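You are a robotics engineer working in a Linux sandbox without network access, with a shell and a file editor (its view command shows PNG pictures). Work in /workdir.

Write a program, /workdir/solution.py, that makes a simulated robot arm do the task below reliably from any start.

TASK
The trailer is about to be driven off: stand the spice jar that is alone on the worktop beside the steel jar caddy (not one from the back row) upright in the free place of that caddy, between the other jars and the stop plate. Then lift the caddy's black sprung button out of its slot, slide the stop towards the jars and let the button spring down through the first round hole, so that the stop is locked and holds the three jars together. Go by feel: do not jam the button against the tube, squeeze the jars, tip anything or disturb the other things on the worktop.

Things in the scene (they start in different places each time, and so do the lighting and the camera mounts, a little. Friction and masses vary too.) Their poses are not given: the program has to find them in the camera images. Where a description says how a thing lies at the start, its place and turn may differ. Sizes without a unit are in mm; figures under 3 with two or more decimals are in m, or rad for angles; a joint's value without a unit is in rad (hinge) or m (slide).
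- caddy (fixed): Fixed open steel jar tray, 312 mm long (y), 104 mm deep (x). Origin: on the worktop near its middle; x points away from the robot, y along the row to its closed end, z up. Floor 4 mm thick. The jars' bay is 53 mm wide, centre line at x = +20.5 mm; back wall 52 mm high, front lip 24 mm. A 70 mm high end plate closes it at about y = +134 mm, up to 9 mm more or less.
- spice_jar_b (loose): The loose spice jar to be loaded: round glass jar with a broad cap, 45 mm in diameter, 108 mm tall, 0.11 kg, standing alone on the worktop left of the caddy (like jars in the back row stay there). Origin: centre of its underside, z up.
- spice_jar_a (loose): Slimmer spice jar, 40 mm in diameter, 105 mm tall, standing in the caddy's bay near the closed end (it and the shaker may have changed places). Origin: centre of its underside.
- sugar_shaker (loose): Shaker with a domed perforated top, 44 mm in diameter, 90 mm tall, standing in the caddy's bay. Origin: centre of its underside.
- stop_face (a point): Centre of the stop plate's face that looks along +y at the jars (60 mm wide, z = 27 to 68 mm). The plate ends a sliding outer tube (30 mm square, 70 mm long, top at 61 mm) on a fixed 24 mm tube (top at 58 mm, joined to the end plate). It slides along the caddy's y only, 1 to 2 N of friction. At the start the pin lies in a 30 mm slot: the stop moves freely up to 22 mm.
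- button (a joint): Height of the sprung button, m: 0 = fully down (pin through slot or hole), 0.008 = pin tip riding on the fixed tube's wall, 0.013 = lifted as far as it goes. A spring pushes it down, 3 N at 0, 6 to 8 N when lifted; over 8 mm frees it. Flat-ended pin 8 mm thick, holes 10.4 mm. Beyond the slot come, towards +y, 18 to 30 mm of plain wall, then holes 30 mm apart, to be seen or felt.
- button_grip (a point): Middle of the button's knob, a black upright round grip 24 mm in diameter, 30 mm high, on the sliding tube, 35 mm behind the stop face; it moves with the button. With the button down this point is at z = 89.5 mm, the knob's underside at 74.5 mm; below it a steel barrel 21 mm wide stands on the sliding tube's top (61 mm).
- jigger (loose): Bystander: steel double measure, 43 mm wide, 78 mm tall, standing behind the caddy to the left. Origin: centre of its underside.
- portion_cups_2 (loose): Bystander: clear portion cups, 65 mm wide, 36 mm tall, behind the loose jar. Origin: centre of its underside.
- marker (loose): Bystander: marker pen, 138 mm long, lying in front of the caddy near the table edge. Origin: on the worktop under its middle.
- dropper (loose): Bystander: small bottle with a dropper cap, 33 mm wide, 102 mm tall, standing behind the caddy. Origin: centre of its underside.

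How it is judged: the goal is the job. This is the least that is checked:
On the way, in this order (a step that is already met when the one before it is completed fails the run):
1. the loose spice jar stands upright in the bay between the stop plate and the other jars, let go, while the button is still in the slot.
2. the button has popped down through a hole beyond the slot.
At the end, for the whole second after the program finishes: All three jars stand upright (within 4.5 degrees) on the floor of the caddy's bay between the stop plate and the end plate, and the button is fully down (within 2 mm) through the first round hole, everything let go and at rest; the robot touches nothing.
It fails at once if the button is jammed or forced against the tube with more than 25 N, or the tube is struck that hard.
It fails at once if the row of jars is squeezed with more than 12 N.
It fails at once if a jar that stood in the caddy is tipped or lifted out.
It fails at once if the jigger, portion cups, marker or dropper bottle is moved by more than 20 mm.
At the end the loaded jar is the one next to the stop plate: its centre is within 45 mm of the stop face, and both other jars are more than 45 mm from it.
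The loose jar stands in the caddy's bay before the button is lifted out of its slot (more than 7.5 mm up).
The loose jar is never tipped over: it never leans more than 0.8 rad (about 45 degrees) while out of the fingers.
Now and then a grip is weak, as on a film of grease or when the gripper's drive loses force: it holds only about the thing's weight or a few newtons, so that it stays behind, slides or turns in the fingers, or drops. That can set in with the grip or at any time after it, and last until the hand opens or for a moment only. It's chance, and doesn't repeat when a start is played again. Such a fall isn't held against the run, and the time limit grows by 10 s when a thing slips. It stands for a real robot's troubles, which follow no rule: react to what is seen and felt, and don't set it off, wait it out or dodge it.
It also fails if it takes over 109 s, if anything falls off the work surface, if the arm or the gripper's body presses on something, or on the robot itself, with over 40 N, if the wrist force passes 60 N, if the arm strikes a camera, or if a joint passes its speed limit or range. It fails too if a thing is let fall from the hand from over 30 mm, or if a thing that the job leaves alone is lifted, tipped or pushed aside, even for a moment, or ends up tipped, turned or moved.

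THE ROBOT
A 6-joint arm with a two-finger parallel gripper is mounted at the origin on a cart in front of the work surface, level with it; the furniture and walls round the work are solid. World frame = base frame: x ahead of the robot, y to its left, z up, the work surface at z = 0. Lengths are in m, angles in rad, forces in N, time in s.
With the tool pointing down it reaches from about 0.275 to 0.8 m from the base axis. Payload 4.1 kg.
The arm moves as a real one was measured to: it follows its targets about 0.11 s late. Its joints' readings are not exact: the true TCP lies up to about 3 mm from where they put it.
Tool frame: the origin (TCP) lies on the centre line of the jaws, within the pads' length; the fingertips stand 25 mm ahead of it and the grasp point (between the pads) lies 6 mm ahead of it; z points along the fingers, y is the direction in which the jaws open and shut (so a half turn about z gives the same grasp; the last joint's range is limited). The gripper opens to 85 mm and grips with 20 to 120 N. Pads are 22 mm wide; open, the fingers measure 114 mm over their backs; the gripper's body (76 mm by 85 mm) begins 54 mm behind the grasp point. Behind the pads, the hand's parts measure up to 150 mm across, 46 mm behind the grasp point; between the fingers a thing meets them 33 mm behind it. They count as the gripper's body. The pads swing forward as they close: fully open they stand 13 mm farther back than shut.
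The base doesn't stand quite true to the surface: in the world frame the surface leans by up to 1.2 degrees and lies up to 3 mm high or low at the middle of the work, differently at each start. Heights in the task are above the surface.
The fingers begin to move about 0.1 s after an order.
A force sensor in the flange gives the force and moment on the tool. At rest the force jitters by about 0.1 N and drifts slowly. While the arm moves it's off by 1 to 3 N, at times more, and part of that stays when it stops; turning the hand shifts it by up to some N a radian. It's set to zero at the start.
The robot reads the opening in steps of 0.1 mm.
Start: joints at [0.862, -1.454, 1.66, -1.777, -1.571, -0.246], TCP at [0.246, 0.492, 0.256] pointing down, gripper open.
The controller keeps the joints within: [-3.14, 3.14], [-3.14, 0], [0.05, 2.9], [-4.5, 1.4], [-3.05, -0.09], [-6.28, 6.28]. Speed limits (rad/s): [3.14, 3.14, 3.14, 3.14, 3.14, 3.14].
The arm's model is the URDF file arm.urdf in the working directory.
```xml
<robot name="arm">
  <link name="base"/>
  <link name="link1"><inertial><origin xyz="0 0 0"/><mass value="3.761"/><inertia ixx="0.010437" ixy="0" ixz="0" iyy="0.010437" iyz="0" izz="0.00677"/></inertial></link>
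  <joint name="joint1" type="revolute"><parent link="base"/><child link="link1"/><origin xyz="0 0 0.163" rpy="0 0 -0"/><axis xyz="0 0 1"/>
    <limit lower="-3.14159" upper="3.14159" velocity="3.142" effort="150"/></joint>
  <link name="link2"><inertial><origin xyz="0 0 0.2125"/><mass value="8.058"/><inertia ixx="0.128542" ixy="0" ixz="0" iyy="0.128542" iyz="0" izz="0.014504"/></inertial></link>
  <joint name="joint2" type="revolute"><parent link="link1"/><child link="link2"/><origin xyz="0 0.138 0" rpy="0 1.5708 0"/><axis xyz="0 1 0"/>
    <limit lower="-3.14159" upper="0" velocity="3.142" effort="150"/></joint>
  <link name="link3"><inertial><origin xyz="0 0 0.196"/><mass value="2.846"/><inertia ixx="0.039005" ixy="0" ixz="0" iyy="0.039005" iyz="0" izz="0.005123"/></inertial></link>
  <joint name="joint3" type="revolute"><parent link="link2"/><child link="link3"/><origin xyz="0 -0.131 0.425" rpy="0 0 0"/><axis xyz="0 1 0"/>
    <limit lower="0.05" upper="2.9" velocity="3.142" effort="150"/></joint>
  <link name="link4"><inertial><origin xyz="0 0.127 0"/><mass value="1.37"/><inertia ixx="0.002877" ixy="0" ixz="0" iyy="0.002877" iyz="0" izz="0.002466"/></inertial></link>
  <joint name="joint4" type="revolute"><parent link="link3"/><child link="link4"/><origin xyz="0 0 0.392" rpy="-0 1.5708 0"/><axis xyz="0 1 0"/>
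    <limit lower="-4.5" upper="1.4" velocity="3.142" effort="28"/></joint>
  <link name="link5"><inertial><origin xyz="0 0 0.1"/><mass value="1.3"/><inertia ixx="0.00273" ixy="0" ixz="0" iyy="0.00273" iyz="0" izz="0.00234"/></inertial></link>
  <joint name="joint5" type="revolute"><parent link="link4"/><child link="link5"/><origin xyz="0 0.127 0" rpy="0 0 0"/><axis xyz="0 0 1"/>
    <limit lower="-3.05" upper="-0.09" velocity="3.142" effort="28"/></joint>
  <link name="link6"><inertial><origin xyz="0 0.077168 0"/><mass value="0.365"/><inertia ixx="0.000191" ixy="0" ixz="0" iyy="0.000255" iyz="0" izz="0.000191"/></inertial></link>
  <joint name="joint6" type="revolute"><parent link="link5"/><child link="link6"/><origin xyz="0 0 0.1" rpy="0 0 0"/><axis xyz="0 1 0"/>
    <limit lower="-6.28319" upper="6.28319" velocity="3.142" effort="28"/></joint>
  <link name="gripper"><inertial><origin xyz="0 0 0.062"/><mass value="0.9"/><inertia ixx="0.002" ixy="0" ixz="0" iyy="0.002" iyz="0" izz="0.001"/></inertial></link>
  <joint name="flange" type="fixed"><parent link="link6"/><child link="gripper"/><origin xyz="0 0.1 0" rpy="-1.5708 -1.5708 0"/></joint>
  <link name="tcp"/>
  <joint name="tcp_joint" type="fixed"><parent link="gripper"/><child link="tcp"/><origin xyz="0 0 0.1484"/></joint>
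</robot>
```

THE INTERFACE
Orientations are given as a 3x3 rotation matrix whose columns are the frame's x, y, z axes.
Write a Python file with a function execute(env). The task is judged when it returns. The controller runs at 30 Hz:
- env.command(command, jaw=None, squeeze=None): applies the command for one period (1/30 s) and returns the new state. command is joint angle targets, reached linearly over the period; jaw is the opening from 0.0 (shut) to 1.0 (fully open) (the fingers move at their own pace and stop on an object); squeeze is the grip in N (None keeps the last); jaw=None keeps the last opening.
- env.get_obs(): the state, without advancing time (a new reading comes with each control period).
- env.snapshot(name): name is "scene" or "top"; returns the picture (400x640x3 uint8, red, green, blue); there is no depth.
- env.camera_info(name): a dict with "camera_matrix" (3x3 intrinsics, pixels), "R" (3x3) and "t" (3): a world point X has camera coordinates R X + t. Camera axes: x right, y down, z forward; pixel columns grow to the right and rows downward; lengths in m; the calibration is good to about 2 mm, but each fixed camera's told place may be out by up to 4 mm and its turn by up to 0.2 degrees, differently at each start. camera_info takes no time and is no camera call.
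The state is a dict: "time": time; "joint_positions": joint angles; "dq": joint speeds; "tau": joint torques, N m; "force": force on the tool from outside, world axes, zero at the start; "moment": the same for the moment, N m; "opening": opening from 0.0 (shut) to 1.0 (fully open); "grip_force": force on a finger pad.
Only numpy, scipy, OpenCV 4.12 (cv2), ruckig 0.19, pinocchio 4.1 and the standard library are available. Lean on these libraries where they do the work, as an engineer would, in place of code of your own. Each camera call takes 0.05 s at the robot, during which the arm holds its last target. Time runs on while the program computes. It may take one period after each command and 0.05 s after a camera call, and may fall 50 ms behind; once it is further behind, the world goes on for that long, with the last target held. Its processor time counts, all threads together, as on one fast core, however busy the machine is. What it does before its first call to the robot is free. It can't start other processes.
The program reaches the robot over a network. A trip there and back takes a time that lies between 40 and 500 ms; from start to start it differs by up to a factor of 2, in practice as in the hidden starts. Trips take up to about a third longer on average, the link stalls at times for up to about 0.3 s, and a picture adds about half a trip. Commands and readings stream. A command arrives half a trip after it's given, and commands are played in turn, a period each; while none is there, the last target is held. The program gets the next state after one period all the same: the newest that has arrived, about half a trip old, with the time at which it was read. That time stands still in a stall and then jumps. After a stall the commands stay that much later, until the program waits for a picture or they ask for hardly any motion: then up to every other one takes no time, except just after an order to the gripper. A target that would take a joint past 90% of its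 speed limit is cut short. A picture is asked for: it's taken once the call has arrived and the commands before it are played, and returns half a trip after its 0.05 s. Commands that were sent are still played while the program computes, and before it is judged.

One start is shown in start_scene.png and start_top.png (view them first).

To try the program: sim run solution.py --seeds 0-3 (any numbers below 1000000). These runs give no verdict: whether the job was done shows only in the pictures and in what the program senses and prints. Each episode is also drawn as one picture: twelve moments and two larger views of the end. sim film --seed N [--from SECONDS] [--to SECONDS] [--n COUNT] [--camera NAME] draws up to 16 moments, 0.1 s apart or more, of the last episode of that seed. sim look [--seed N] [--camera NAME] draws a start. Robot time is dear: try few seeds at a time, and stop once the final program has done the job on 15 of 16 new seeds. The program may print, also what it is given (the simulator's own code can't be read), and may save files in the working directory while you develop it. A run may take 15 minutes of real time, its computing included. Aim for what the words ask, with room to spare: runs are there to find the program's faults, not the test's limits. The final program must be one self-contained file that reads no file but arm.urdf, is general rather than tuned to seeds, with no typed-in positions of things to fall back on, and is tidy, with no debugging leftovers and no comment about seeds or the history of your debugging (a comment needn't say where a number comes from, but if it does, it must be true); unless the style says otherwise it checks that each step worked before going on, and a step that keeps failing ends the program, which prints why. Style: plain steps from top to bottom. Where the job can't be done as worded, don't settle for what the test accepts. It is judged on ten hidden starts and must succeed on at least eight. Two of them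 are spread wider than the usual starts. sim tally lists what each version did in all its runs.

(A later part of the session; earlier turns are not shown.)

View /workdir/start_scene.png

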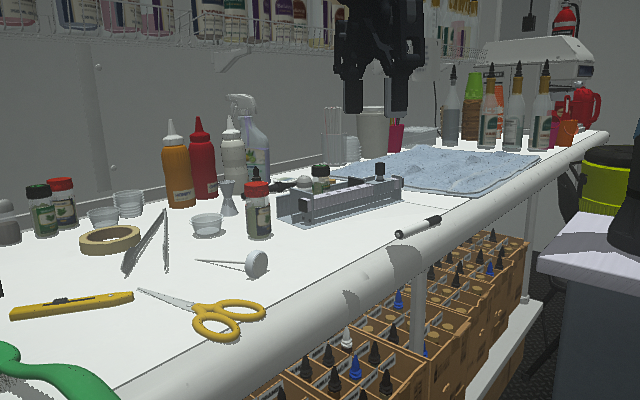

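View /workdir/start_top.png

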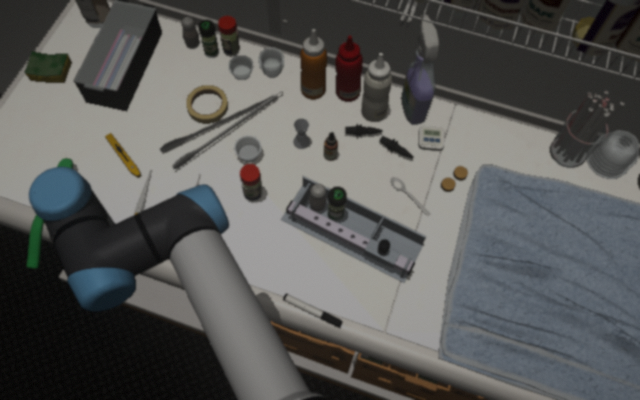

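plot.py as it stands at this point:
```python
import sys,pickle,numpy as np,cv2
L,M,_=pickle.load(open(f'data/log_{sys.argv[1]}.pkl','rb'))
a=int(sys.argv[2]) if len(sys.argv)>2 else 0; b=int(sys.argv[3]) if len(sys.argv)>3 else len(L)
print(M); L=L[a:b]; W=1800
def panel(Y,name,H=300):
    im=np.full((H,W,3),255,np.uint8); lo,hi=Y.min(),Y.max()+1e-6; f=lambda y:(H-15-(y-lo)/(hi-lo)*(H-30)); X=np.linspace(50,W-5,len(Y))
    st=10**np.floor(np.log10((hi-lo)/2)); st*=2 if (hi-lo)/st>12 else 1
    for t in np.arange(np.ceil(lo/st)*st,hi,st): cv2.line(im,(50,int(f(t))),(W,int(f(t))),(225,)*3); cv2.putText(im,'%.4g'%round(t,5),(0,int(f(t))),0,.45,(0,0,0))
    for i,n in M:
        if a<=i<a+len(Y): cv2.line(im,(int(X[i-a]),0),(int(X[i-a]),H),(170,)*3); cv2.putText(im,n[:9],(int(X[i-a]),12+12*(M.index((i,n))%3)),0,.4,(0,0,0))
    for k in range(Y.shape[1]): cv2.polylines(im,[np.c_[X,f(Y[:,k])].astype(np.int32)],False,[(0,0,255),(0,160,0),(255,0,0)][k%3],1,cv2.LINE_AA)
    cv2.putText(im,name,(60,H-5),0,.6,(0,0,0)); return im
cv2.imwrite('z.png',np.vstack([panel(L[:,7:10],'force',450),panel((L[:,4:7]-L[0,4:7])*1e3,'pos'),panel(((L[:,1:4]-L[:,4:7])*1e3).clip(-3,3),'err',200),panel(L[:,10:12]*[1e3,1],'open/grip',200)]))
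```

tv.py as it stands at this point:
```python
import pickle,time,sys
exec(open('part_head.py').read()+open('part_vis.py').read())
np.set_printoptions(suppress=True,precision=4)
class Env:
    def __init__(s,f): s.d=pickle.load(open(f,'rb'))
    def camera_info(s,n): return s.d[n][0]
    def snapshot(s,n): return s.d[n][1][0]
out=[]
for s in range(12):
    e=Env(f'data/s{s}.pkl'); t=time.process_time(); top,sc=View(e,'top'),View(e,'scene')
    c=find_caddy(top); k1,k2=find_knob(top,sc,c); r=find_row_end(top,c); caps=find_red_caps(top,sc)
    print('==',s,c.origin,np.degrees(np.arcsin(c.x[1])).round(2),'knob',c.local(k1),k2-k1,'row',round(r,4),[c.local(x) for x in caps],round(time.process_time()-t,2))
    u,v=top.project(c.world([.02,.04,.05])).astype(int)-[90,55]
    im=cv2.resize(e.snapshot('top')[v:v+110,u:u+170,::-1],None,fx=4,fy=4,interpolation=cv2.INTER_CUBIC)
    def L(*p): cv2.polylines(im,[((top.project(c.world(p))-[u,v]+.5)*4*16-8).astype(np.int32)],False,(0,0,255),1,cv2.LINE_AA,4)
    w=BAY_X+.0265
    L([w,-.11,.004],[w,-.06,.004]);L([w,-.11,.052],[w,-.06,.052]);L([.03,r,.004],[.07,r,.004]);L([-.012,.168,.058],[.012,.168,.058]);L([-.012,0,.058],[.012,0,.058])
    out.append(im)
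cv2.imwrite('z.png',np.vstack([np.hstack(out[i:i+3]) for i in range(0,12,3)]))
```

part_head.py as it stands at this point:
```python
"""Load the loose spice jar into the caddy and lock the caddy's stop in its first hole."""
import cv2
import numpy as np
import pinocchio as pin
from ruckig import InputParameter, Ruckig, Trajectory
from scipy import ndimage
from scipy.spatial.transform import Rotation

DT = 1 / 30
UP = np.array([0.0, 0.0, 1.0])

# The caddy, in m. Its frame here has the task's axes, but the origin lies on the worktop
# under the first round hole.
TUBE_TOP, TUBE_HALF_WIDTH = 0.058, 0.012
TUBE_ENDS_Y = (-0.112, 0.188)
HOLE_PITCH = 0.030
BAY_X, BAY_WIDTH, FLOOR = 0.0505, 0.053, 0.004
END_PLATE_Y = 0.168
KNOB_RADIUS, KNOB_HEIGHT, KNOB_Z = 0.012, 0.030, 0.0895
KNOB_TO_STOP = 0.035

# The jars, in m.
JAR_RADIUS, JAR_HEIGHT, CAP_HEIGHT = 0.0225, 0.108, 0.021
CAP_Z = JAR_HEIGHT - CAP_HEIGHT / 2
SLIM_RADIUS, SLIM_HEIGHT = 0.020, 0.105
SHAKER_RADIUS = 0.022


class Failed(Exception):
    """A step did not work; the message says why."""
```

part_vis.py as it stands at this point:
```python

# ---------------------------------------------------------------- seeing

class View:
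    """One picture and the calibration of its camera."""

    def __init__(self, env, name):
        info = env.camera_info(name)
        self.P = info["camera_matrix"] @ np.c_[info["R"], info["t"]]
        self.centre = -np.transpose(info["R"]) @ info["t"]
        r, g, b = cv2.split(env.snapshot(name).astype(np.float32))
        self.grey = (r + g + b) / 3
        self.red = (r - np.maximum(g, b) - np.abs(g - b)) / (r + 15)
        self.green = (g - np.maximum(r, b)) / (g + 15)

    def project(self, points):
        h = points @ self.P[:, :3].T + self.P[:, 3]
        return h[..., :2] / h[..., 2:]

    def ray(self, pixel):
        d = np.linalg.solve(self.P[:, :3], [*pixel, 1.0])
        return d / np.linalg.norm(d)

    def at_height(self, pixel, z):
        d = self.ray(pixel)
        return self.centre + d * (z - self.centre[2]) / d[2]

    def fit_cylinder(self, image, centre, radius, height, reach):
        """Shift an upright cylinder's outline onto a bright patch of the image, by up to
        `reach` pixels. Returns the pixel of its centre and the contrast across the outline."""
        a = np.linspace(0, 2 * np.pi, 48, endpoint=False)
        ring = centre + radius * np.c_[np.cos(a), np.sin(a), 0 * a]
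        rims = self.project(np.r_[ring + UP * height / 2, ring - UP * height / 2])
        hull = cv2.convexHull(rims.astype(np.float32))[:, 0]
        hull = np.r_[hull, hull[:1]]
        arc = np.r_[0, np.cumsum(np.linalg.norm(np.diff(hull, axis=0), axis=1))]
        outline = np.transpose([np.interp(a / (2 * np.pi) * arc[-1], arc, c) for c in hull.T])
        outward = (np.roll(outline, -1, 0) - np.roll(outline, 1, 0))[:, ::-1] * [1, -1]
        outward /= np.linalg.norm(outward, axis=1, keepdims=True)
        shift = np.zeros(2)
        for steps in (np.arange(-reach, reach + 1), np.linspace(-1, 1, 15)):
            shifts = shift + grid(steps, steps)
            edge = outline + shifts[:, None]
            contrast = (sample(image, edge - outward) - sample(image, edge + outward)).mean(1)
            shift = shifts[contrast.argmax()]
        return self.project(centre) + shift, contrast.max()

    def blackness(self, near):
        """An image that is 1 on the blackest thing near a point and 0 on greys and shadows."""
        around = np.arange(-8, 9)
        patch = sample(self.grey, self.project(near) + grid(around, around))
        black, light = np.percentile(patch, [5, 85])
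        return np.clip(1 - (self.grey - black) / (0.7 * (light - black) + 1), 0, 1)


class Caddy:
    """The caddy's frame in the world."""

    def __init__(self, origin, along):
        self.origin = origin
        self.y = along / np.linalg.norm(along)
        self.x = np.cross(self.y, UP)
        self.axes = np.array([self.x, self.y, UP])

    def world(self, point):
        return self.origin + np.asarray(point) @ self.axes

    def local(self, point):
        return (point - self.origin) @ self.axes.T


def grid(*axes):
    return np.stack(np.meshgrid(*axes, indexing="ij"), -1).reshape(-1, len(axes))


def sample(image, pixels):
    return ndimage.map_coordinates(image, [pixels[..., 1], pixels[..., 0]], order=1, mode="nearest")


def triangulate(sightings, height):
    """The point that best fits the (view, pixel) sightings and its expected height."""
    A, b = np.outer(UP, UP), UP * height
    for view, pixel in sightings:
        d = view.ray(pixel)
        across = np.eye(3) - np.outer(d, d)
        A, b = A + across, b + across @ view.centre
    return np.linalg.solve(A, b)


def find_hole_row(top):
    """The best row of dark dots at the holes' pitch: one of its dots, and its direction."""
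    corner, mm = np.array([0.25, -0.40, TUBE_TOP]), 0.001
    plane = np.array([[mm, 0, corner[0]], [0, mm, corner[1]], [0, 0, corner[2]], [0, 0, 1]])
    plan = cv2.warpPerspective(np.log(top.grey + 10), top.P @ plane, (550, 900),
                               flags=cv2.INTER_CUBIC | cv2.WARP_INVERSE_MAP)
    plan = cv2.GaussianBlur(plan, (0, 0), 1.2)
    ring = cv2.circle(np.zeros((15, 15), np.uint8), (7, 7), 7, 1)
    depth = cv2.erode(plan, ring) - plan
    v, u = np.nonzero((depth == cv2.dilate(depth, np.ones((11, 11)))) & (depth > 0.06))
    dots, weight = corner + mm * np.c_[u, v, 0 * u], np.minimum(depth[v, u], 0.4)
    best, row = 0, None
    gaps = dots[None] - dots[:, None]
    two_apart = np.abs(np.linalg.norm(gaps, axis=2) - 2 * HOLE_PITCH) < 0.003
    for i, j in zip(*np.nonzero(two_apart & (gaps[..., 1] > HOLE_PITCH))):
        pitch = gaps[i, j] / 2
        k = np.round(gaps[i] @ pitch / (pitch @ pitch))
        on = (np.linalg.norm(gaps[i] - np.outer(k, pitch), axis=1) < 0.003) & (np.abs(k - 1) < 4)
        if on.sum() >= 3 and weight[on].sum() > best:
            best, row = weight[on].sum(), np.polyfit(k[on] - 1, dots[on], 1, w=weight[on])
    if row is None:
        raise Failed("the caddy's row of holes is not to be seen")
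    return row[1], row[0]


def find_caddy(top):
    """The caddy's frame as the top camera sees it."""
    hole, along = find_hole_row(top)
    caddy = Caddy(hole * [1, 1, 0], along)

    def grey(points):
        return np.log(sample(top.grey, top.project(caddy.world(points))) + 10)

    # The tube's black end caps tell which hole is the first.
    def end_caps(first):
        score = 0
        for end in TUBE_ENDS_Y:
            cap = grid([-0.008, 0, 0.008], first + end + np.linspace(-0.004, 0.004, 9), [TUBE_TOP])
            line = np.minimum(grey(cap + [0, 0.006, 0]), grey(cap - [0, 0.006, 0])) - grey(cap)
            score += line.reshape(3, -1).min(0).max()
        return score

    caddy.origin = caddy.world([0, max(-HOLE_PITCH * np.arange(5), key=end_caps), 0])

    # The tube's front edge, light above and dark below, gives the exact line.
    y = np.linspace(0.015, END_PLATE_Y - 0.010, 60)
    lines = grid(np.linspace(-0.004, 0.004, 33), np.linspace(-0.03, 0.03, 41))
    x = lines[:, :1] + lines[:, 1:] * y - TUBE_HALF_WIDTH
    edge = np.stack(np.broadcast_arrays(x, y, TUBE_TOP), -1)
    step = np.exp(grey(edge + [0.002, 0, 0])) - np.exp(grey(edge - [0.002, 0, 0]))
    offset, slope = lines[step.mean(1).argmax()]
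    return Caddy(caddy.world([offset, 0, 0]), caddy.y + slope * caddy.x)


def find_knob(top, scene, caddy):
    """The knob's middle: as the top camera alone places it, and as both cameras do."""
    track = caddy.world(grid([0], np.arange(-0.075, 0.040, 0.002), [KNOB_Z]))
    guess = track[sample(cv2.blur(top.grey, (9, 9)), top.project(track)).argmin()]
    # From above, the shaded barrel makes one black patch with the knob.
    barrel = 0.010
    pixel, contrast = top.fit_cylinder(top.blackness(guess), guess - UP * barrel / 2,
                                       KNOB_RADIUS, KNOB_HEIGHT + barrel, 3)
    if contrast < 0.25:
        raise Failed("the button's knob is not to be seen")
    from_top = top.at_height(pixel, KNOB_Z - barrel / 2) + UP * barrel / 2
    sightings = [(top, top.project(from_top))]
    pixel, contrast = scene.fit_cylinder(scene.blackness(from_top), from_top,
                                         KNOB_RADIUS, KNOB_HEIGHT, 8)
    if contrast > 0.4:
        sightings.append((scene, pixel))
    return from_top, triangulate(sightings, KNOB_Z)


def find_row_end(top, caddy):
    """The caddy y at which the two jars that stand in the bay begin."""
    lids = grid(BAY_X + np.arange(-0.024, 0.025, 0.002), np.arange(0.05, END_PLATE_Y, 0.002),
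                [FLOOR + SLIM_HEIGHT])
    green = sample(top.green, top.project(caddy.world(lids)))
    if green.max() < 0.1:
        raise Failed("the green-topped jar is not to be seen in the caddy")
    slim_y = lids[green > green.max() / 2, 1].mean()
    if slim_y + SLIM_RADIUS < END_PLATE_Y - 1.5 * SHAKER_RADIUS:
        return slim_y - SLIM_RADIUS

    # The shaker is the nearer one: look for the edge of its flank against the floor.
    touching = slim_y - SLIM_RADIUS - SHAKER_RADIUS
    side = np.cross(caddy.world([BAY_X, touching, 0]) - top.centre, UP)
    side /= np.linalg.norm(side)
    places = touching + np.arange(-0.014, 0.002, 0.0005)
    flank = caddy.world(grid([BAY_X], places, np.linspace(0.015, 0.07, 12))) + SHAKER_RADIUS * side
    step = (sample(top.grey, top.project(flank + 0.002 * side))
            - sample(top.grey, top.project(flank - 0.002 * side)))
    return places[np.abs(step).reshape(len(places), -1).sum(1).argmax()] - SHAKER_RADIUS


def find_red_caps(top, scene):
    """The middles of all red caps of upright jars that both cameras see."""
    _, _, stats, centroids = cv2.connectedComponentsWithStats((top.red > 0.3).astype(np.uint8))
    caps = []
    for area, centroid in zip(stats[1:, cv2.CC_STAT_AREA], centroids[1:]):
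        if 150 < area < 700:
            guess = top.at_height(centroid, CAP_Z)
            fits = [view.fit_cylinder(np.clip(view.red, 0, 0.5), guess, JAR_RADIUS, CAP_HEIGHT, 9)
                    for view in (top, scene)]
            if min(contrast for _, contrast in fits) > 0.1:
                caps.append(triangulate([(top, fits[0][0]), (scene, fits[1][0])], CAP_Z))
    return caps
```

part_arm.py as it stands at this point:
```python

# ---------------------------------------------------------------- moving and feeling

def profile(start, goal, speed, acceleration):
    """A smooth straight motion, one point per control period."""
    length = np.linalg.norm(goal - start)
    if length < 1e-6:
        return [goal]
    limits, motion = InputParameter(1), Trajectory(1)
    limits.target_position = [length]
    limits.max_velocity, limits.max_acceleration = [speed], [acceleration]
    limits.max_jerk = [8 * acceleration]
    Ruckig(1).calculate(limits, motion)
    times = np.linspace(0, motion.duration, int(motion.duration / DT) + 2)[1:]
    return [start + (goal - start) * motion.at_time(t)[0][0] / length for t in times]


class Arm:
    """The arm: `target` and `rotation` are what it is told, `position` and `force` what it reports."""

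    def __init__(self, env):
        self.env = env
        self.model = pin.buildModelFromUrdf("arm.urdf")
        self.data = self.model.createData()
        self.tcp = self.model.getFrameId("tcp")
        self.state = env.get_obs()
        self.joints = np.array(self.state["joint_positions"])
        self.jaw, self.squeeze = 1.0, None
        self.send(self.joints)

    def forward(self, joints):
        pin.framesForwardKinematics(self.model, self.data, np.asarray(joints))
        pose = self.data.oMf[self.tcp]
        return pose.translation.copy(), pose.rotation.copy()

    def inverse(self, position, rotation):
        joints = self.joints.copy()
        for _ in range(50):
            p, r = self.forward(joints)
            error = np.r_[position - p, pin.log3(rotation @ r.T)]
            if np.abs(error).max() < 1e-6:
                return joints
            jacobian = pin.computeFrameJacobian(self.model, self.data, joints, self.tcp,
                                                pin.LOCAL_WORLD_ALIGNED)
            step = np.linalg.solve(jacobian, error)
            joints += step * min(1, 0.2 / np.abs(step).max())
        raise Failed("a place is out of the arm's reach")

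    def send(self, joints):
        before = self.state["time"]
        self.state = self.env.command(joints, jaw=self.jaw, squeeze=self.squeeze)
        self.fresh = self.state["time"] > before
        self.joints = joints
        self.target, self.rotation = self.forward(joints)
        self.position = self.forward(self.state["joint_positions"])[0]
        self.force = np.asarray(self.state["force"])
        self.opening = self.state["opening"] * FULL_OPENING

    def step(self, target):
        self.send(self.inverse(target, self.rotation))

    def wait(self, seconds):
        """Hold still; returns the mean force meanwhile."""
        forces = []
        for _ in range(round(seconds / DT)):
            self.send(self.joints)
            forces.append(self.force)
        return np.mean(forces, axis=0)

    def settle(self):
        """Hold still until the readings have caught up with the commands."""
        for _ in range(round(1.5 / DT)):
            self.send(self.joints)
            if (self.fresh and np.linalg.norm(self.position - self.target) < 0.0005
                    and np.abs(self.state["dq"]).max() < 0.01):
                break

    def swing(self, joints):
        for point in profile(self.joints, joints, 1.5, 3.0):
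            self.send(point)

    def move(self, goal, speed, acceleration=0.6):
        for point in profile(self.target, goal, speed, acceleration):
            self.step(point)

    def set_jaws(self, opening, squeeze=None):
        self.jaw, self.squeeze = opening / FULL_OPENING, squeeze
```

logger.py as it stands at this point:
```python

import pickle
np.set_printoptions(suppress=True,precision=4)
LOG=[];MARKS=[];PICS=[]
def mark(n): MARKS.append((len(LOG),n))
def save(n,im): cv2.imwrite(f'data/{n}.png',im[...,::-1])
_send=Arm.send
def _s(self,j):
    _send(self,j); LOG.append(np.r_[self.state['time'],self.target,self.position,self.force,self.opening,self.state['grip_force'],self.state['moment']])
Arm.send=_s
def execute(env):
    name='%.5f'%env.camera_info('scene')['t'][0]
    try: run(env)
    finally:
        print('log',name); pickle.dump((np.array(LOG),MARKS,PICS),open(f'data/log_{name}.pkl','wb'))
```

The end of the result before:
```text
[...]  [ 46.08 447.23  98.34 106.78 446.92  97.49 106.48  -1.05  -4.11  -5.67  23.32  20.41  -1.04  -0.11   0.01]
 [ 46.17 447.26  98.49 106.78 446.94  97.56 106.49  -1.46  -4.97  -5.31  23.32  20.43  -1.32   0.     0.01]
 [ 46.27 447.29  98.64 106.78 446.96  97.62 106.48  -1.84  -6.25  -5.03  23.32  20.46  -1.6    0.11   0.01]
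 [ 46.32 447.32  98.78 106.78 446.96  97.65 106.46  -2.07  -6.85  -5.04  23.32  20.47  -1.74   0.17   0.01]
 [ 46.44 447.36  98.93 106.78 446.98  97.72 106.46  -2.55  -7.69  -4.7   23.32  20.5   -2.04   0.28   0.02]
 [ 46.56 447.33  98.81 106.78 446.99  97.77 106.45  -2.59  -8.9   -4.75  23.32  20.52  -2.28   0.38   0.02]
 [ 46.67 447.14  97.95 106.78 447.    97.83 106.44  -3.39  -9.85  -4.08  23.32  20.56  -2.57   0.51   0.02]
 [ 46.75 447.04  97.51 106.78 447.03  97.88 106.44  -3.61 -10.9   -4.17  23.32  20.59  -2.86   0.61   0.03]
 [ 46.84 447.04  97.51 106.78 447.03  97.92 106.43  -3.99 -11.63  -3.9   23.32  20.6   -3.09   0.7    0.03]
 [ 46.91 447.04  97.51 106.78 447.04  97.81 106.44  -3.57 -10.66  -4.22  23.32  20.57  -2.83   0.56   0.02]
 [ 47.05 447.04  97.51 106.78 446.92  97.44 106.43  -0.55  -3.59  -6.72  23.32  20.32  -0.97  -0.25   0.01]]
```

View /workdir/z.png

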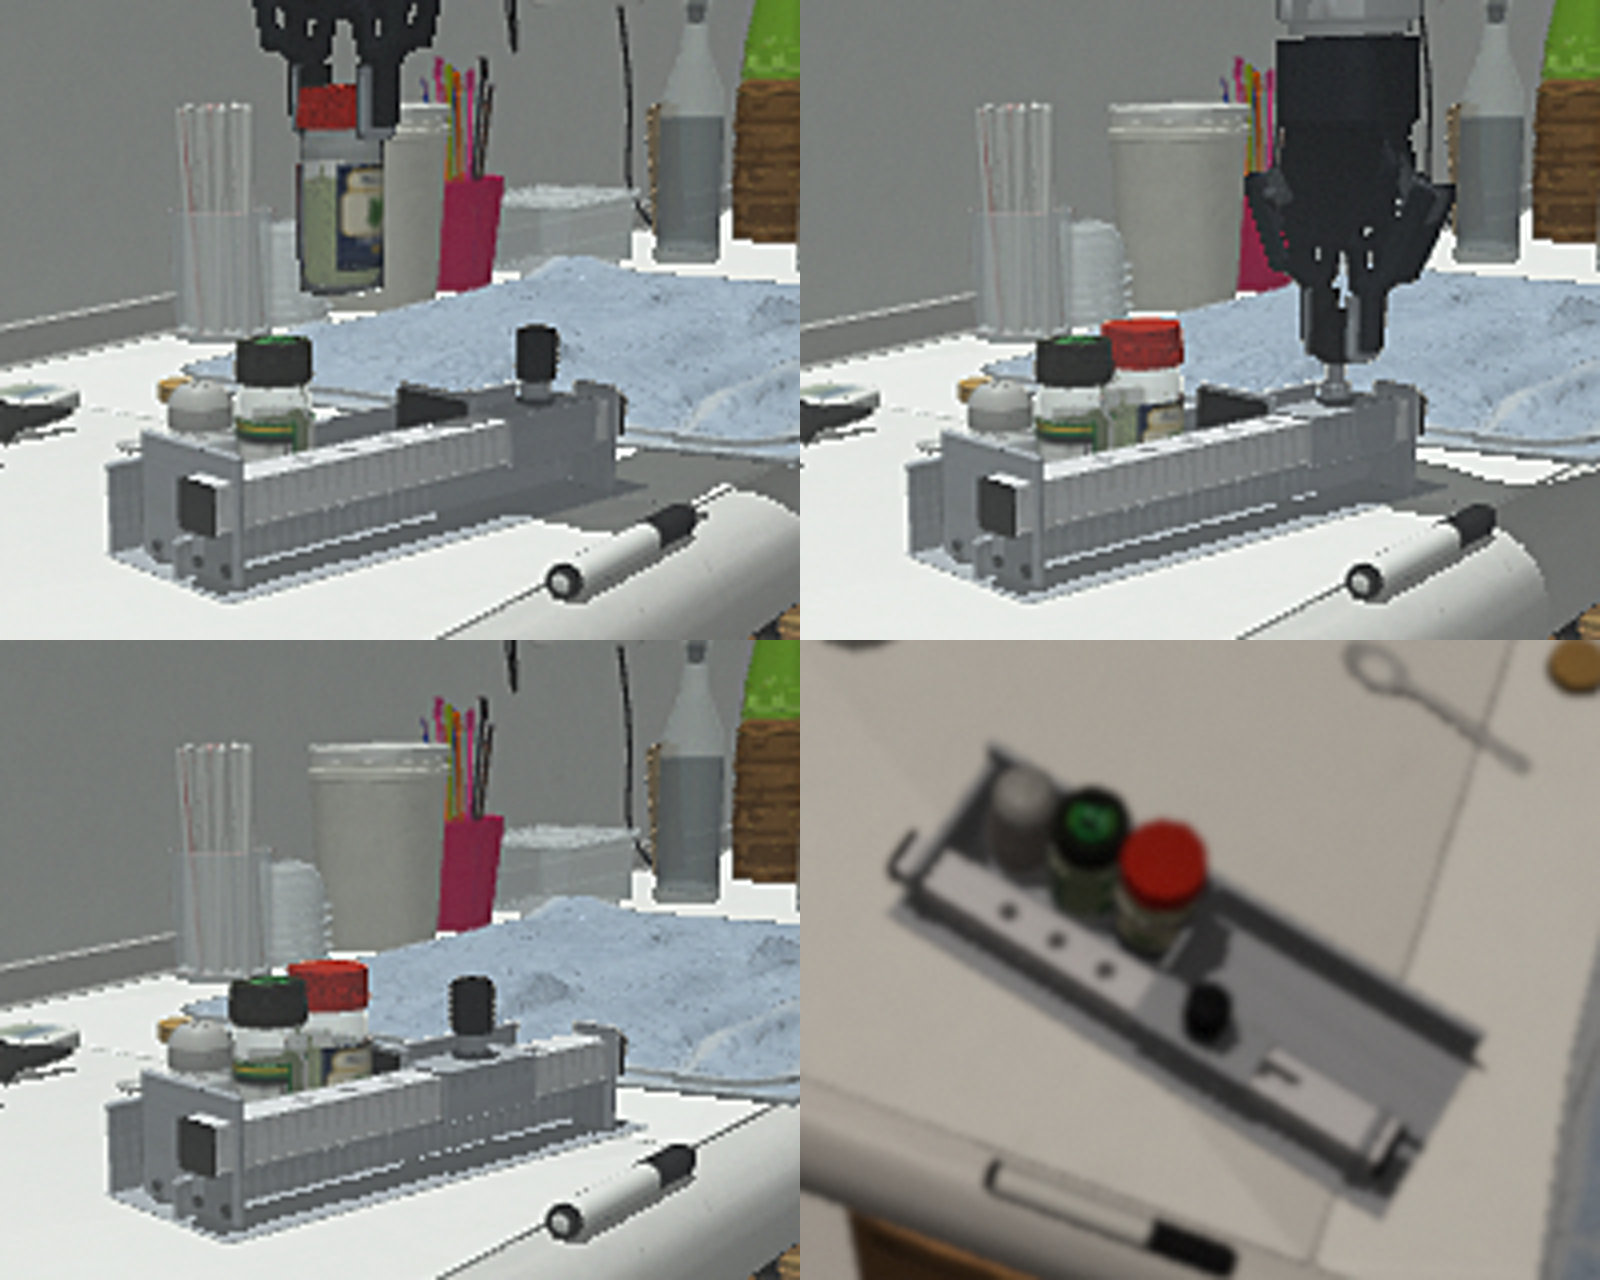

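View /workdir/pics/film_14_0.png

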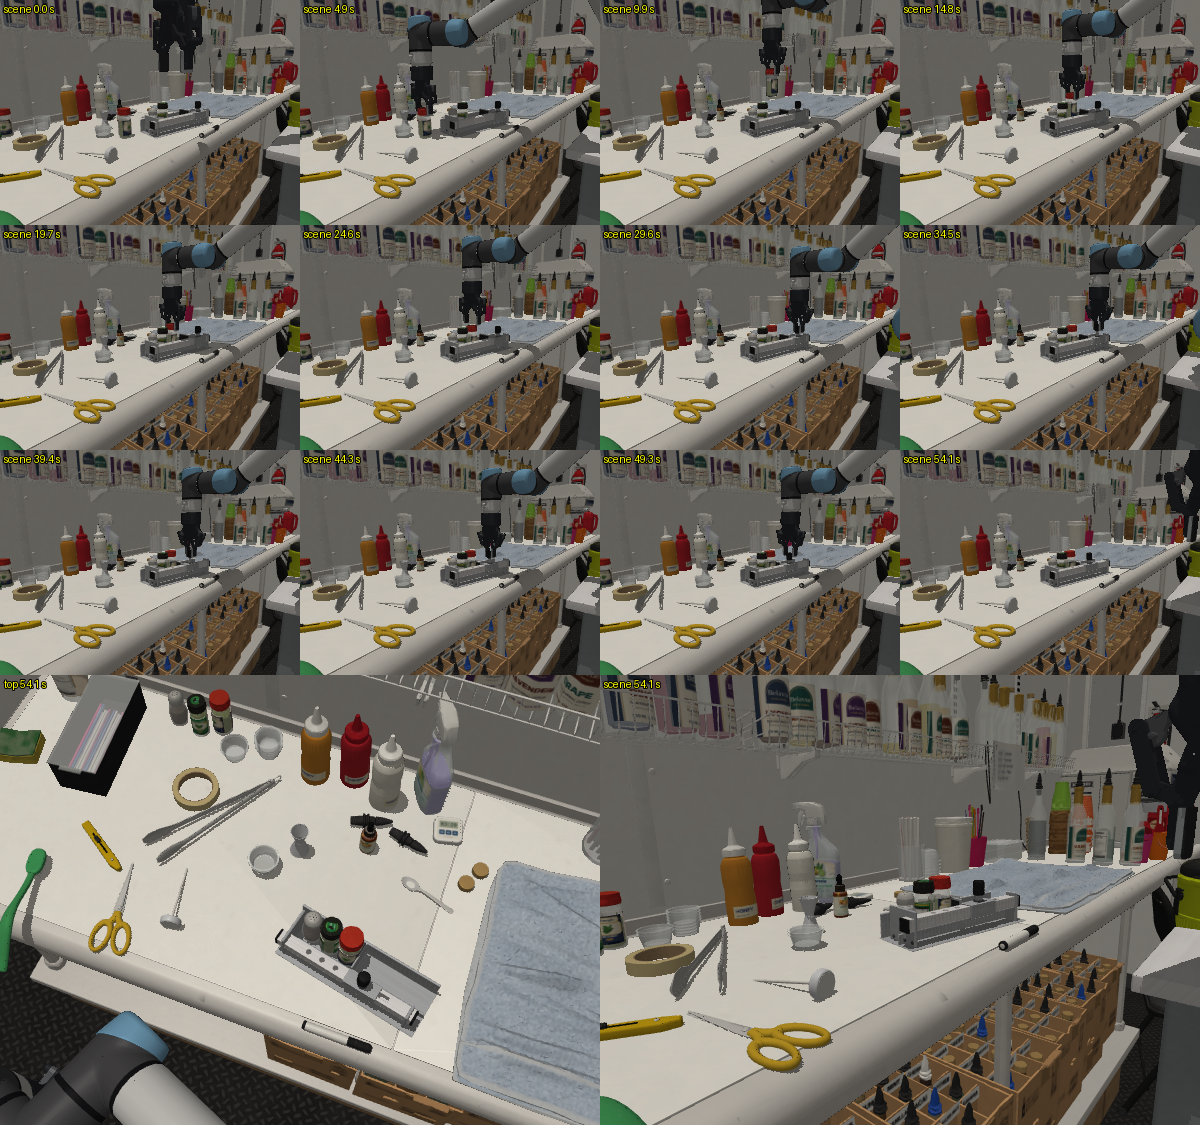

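```bash
cd /workdir; python3 - <<'E'
s=open('part_head.py').read()
s=s.replace('''KNOB_TO_STOP = 0.035
''','''KNOB_TO_STOP = 0.035
PAST_SLOT_Y = -0.024   # the pin is over plain wall here, however short that is
PIN_ON_WALL, PIN_PLAY = 0.008, 0.0012
''').replace('''SHAKER_RADIUS = 0.022
''','''SHAKER_RADIUS = 0.022

# The robot.
FULL_OPENING = 0.085
LAG = 0.45             # s, about, from a command to the reading that shows it
OUT_OF_VIEW = np.array([0.35, -0.2, 0.25, -0.05, 0, 0])   # added to the start joints
JAR_GRIP_Z = 0.103     # the TCP above the held jar's underside
KNOB_GRIP_Z = 0.010    # the TCP above the held knob's middle
CARRY_Z = 0.090        # the carried jar's underside clears the end plate and the jigger
TRIES = 3
''')
open('part_head.py','w').write(s)

s=open('part_vis.py').read()
s=s.replace('''def triangulate(sightings, height):
    """The point that best fits the (view, pixel) sightings and its expected height."""
    A, b = np.outer(UP, UP), UP * height
''','''def triangulate(sightings, height, trust=1.0):
    """The point that best fits the (view, pixel) sightings and its expected height."""
    A, b = trust * np.outer(UP, UP), trust * UP * height
''')
s=s.replace('''"""The knob's middle: as the top camera alone places it, and as both cameras do."""''','''"""The (view, pixel) sightings of the knob's middle in both cameras."""''')
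s=s.replace('''    sightings = [(top, top.project(from_top))]
''','').replace('''KNOB_HEIGHT, 8)
    if contrast > 0.4:
        sightings.append((scene, pixel))
    return from_top, triangulate(sightings, KNOB_Z)
''','''KNOB_HEIGHT, 11)
    if contrast < 0.25:
        raise Failed("the button's knob is not to be seen from the side")
    return [(top, top.project(from_top)), (scene, pixel)]
''').replace('knob is not to be seen")','knob is not to be seen from above")').replace('barrel = 0.010','barrel = 0.006')
s=s[:s.index('def find_red_caps')]+'''def find_cap(top, caddy):
    """The top camera's pixel of the red cap nearest to the caddy."""
    _, _, stats, centroids = cv2.connectedComponentsWithStats((top.red > 0.3).astype(np.uint8))
    caps = [top.at_height(centroid, CAP_Z)
            for area, centroid in zip(stats[1:, cv2.CC_STAT_AREA], centroids[1:]) if 100 < area < 700]
    caps = [cap for cap in caps if np.hypot(*cap[:2]) < 0.85]
    if not caps:
        raise Failed("no red-capped jar is to be seen within reach")
    nearest = min(caps, key=lambda cap: np.linalg.norm(cap - caddy.world([0, END_PLATE_Y, 0])))
    return top.fit_cylinder(np.clip(top.red, 0, 0.5), nearest, JAR_RADIUS, CAP_HEIGHT, 3)[0]


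def cap_height(scene, expected):
    """The height at which the scene camera shows a red cap, which a finger may partly hide."""
    side = np.cross(expected - scene.centre, UP)
    side /= np.linalg.norm(side)
    heights = np.arange(-0.040, 0.025, 0.001)
    points = expected + grid(heights, np.linspace(-0.015, 0.015, 11)) @ [UP, side]
    red = (sample(scene.red, scene.project(points)) > 0.3).reshape(len(heights), -1).sum(1) >= 4
    if red.sum() < 10:
        raise Failed("the jar's cap is not to be seen between the fingers")
    return expected[2] + np.median(heights[red])


class Survey:
    """What the cameras show with the arm out of their way.

    Places along the caddy are measured in `seen`, the top camera's idea of its frame, so that
    this camera's errors cancel. The arm works in `caddy`, which both cameras and touch correct.
    """

    def __init__(self, arm):
        self.arm, self.pose = arm, arm.joints + OUT_OF_VIEW
        self.look()
        self.seen = find_caddy(self.top)
        sightings = find_knob(self.top, self.scene, self.seen)
        from_top = self.top.at_height(sightings[0][1], KNOB_Z)
        if not -0.068 < self.seen.local(from_top)[1] < -0.020:
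            raise Failed("the button is not seen in its slot")
        self.caddy = Caddy(self.seen.origin + triangulate(sightings, KNOB_Z) - from_top, self.seen.y)
        self.knob_down_z = triangulate(sightings, KNOB_Z, trust=0)[2]

    def look(self):
        self.arm.swing(self.pose)
        self.top, self.scene = View(self.arm.env, "top"), View(self.arm.env, "scene")

    def button(self):
        """The button's y, and its height: down, or riding on the tube's wall."""
        sightings = find_knob(self.top, self.scene, self.seen)
        rise = triangulate(sightings, KNOB_Z, trust=0)[2] - self.knob_down_z
        height = PIN_ON_WALL if rise > PIN_ON_WALL / 2 else 0.0
        mark('button',rise,self.seen.local(self.top.at_height(sightings[0][1], KNOB_Z + height))) #DBG
        return self.seen.local(self.top.at_height(sightings[0][1], KNOB_Z + height))[1], height

    def loose_jar(self):
        """The centre of the loose jar's underside in the world."""
        top_pixel = find_cap(self.top, self.seen)
        pixel, contrast = self.scene.fit_cylinder(
            np.clip(self.scene.red, 0, 0.5), self.top.at_height(top_pixel, CAP_Z),
            JAR_RADIUS, CAP_HEIGHT, 12)
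        if contrast < 0.2:
            raise Failed("the loose jar is not seen standing upright")
        return triangulate([(self.top, top_pixel), (self.scene, pixel)], CAP_Z) - UP * CAP_Z

    def jar_is_loaded(self):
        x, y, _ = self.seen.local(self.top.at_height(find_cap(self.top, self.seen), FLOOR + CAP_Z))
        stop_y = self.button()[0] + KNOB_TO_STOP
        mark('loaded?',x,y,stop_y,find_row_end(self.top, self.seen)) #DBG
        return abs(x - BAY_X) < 0.008 and stop_y < y < find_row_end(self.top, self.seen)

    def stop_is_locked(self):
        y, height = self.button()
        return abs(y) < 0.006 and height == 0

'''
open('part_vis.py','w').write(s)

s=open('part_arm.py').read()
s=s.replace('''        self.jaw, self.squeeze = 1.0, None
''','''        self.jaw, self.squeeze = 1.0, None
        self.held, self.held_width = None, None
''').replace('''* FULL_OPENING

''','''* FULL_OPENING
        if self.held and self.opening < self.held_width - 0.003:
            raise Failed(f"the {self.held} slipped out of the fingers")

''',1)
s=s[:s.index('    def set_jaws')]+'''    def creep(self, direction, distance, lead):
        """Advance from rest, yielding after each reading. The target runs only about `lead`
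        ahead of the reported position, which bounds a contact's force however late the link is."""
        def ahead():
            return (self.target - self.position) @ direction

        sag = ahead()
        while distance > 0:
            speed = lead / LAG * (1 if ahead() - sag < lead else 0.15)
            self.step(self.target + direction * min(speed * DT, distance))
            distance -= speed * DT
            yield
        for _ in range(round(2.5 * LAG / DT)):
            self.step(self.target)
            yield
            if ahead() - sag < min(0.0003, lead / 3):
                break

    def feel(self, direction, distance, lead, force):
        """Creep until something pushes back, and ease off to there. Tells whether anything did."""
        free, width = self.wait(0.2), self.opening
        sag = self.target - self.position
        for _ in self.creep(direction, distance, lead):
            if (free - self.force) @ direction > force or self.opening > width + 0.0006:
                self.move(self.target + direction * ((self.position + sag - self.target) @ direction), 0.05)
                self.wait(LAG)
                return True
        return False

    def give_way(self, direction, force):
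        """Shift the next target a little so as to ease a force along a direction."""
        self.target = self.target + direction * np.clip(force, -10, 10) * 2.5e-5 * DT * self.fresh

    def open_jaws(self, opening):
        self.jaw, self.held = opening / FULL_OPENING, None

    def grip(self, thing, width, squeeze):
        self.jaw, self.squeeze = 0.0, squeeze
        for _ in range(round(1.8 / DT)):
            self.send(self.joints)
            if self.state["grip_force"] > 0.7 * squeeze:
                break
        self.wait(0.2)
        if abs(self.opening - width) > 0.005:
            raise Failed(f"the fingers did not close on the {thing}")
        self.held, self.held_width = thing, self.opening

    def let_go(self):
        """Open the fingers and rise above the jars."""
        opening = min(max(self.opening, self.held_width if self.held else 0) + 0.020, FULL_OPENING)
        self.open_jaws(opening)
        for _ in range(round(1.5 / DT)):
            self.send(self.joints)
            if self.opening > opening - 0.008:
                break
        self.move(np.r_[self.target[:2], max(self.target[2], 0.18)], 0.2, 1.0)

'''
open('part_arm.py','w').write(s)
E
cat > part_task.py <<'E'

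# ---------------------------------------------------------------- the job

def reach_down(arm, caddy, point, opening):
    """Bring the open fingers down to a point, with the jaws across the caddy."""
    across = caddy.x if caddy.x @ arm.rotation[:, 1] > 0 else -caddy.x
    arm.open_jaws(opening)
    arm.swing(arm.inverse(point + UP * 0.075, np.c_[np.cross(UP, across), across, -UP]))
    arm.move(point, 0.1)
    arm.settle()


def load_jar(arm, survey):
    caddy, jar = survey.caddy, survey.loose_jar()
    row_y = find_row_end(survey.top, survey.seen)
    stop_y = survey.button()[0] + KNOB_TO_STOP
    if row_y - stop_y < 2 * JAR_RADIUS + 0.006:
        raise Failed("the free place is too short for the jar")
    place_y = max(row_y - JAR_RADIUS - 0.009, (row_y + stop_y) / 2)

    # Pick the jar up by its cap.
    reach_down(arm, caddy, jar + UP * JAR_GRIP_Z, 0.072)
    mark('grip') #DBG
    arm.grip("jar", 2 * JAR_RADIUS, 25)
    cap_below_hand = arm.target[2] - cap_height(survey.scene, jar + UP * CAP_Z)

    # Carry it round the closed end, not over the other jars, to midway between tube and back wall.
    x, y, _ = caddy.local(jar)
    front_x, end_y, entry_x = -0.055, END_PLATE_Y + 0.055, BAY_X - 0.0055
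    route = [(x, y)]
    if x > front_x:
        route += [(x, max(y, end_y)), (front_x, end_y)]
    route += [(front_x, place_y), (entry_x, place_y)]
    for x, y in route:
        arm.move(caddy.world([x, y, CARRY_Z + JAR_GRIP_Z]), 0.2, 0.9)
    arm.move(caddy.world([entry_x, place_y, TUBE_TOP + 0.012 + JAR_GRIP_Z]), 0.1)
    arm.settle()
    mark('enter') #DBG
    if arm.feel(-UP, 0.032, lead=0.006, force=4):
        arm.move(arm.target + UP * 0.003, 0.05)
        arm.settle()
        mark('BLOCKED') #DBG

    # Feel for the back wall, which tells where the middle of the bay really is.
    mark('wall') #DBG
    if arm.feel(caddy.x, 0.018, lead=0.0016, force=1.8):
        wall_x = caddy.local(arm.target)[0] + JAR_RADIUS - 0.0005
        mark('wall at',wall_x - BAY_WIDTH / 2 - BAY_X) #DBG
        caddy.origin = caddy.world([wall_x - BAY_WIDTH / 2 - BAY_X, 0, 0])
    arm.move(caddy.world([BAY_X, *caddy.local(arm.target)[1:]]), 0.05)

    # See how far the jar has slid in the fingers, and feel it down onto the floor.
    cap_z = cap_height(View(arm.env, "scene"), arm.target - UP * cap_below_hand)
    slid = max(0, arm.target[2] - cap_below_hand - cap_z)
    mark('slid',arm.target[2] - cap_below_hand - cap_z) #DBG
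    above_floor = caddy.local(arm.target)[2] - JAR_GRIP_Z - slid - FLOOR
    if not (arm.feel(-UP, above_floor - 0.005, lead=0.006, force=4)
            or arm.feel(-UP, 0.015, lead=0.0008, force=2)):
        raise Failed("the jar was not felt to reach the caddy's floor")
    mark('floor',caddy.local(arm.target)[2] - JAR_GRIP_Z - FLOOR) #DBG


def lock_stop(arm, survey):
    caddy = survey.caddy
    start_y, height = survey.button()

    # Close gently on the knob and lift the pin clear of the tube.
    reach_down(arm, caddy, caddy.world([0, start_y, KNOB_Z + height + KNOB_GRIP_Z]), 0.044)
    free = arm.wait(0.3)
    mark('knob') #DBG
    arm.grip("knob", 2 * KNOB_RADIUS, 20)
    start = arm.position

    def pin_y():
        return start_y + (arm.position - start) @ caddy.y

    def slide(to_y, lead):
        """Slide the stop, giving way sideways; yields the force that pulls the hand down."""
        for _ in arm.creep(caddy.y, to_y - pin_y(), lead):
            side, along, up = caddy.axes @ (arm.force - free)
            if along < -8:
                arm.move(arm.target - caddy.y * (lead + 0.001), 0.05)
                raise Failed("the stop is blocked")
            arm.give_way(caddy.x, side)
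            yield -up

    mark('lift',arm.force-free) #DBG
    if arm.feel(UP, 0.0112 - height, lead=0.003, force=16):
        raise Failed("the button is stuck")
    spring = (free - arm.wait(0.2))[2]
    mark('slide',spring) #DBG
    if spring < 4:
        raise Failed("the button did not come up with the fingers")

    # Slide past the slot's end, and on until just short of the hole.
    for to_y, lead in ((PAST_SLOT_Y, 0.0018), (-0.007, 0.003)):
        for pull in slide(to_y, lead):
            if pull < spring - 3:
                raise Failed("the button sank in the fingers")

    # Rest the pin on the tube and slide on until the spring pulls it into the hole.
    mark('lower') #DBG
    depth = 0.005
    while arm.feel(-UP, depth, lead=0.00025, force=1.5):
        mark('ride',arm.position[2]-start[2],pin_y()) #DBG
        arm.step(arm.target - UP * 0.00015)
        arm.wait(LAG + 0.2)
        pulls = []
        for pull in slide(0.005, lead=0.0008):
            arm.give_way(UP, -pull)
            pulls = pulls[-2:] + [pull]
            if len(pulls) == 3 and min(pulls) > 0.6 * spring:
                break
        else:
            raise Failed("the hole was not felt")
        mark('hole',pin_y()) #DBG
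        arm.wait(LAG)
        depth = 0.001
    mark('release',pin_y()) #DBG


def repeat_until(done, step, arm, survey):
    """Do a step, let go and look, until the cameras show that it has worked."""
    for _ in range(TRIES):
        try:
            step(arm, survey)
        except Failed as trouble:
            print(f"{step.__name__}: {trouble}")
        arm.let_go()
        survey.look()
        if done():
            return
    raise Failed(f"{step.__name__} did not work in {TRIES} tries")


def execute(env):
    try:
        arm = Arm(env)
        survey = Survey(arm)
        repeat_until(survey.jar_is_loaded, load_jar, arm, survey)
        repeat_until(survey.stop_is_locked, lock_stop, arm, survey)
        if not survey.jar_is_loaded():
            raise Failed("the stop is locked, but the jar no longer stands in its place")
        print("Done: the jar is in the caddy and the stop is locked in the first hole.")
    except Failed as trouble:
        print(f"Stopped: {trouble}")
E
cat > logger.py <<'E'

import pickle
np.set_printoptions(suppress=True,precision=4)
LOG=[];MARKS=[];PICS=[];TXT=[]
def mark(n,*a):
    MARKS.append((len(LOG),n))
    if a: TXT.append(n+' '+' '.join(str(np.round(x,4)) for x in a))
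_send=Arm.send
def _s(self,j):
    try: _send(self,j)
    finally: LOG.append(np.r_[self.state['time'],self.target,self.position,self.force,self.opening,self.state['grip_force'],self.state['moment']])
Arm.send=_s
_ex=execute
class W:
    def __init__(s,e): s.e=e
    def __getattr__(s,n): return getattr(s.e,n)
    def snapshot(s,n):
        im=s.e.snapshot(n); PICS.append((n,s.e.camera_info(n),im)); return im
def execute(env):
    name='%.5f'%env.camera_info('scene')['t'][0]
    try: _ex(W(env))
    finally:
        print('log',name,' | '.join(TXT)); pickle.dump((np.array(LOG),MARKS,PICS),open(f'data/log_{name}.pkl','wb'))
E
cat > build.sh <<'E'
cat part_head.py part_vis.py part_arm.py part_task.py | grep -v '#DBG' > solution.py
cat part_head.py part_vis.py part_arm.py part_task.py logger.py > dev.py
E
sh build.sh; sim run dev.py --seeds 1-2; python3 plot.py 0.60153
```

View /workdir/z.png

```text
seed 1: ran (66.08 s, 0.05 s of it while the program computed)
  peaks (forces smoothed over 0.04 s; joint_speed as a share of its limit): {'wrist_N': 13.3, 'joint_speed': 0.37}
  printed:
    lock_stop: the button is stuck
    lock_stop: the button is stuck
    lock_stop: the button is stuck
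    Stopped: lock_stop did not work in 3 tries
    log 0.60153 button 0.0 [-0.0014 -0.034   0.0895] | wall at -0.0004 | slid 0.001 | floor 0.0003 | button 0.0 [-0.0014 -0.034   0.0895] | loaded? 0.0515 0.0425 0.001 0.0744 | button 0.0 [-0.0014 -0.034   0.0895] | lift [-8.8381 -1.1371  9.6454] | button -0.0003 [-0.0014 -0.034   0.0895] | button -0.0003 [-0.0014 -0.034   0.0895] | lift [-9.2129 -1.3474  9.2754] | button -0.0003 [-0.0014 -0.034   0.0895] | button -0.0003 [-0.0014 -0.034   0.0895] | lift [-8.5223 -1.11    9.7154] | button -0.0003 [-0.0014 -0.034   0.0895]
seed 2: ran (67.71 s, 0.05 s of it while the program computed)
  peaks (forces smoothed over 0.04 s; joint_speed as a share of its limit): {'wrist_N': 8.93, 'joint_speed': 0.34}
  printed:
    Done: the jar is in the caddy and the stop is locked in the first hole.
    log 0.56238 button 0.0 [ 0.002  -0.0447  0.0895] | wall at -0.0033 | slid -0.0 | floor 0.0001 | button -0.0 [ 0.0021 -0.0449  0.0895] | loaded? 0.051 0.044 -0.0099 0.0665 | button -0.0 [ 0.0021 -0.0449  0.0895] | lift [0.4953 0.1035 1.3625] | slide 7.8492 | ride 0.0087 -0.0068 | hole -0.0029 | release -0.0023 | button 0.0007 [ 0.0023 -0.0025  0.0895] | button 0.0007 [ 0.0023 -0.0025  0.0895] | loaded? 0.0499 0.0562 0.0325 0.0791
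seed 1 drawn, picture: /workdir/pics/film_16_1.png
seed 2 drawn, picture: /workdir/pics/film_16_2.png
2 run
[(29, 'button'), (118, 'grip'), (288, 'enter'), (380, 'wall'), (502, 'wall at'), (512, 'slid'), (730, 'floor'), (823, 'button'), (823, 'loaded?'), (823, 'button'), (940, 'knob'), (963, 'lift'), (1144, 'button'), (1144, 'button'), (1260, 'knob'), (1282, 'lift'), (1461, 'button'), (1461, 'button'), (1577, 'knob'), (1599, 'lift'), (1773, 'button')]
```

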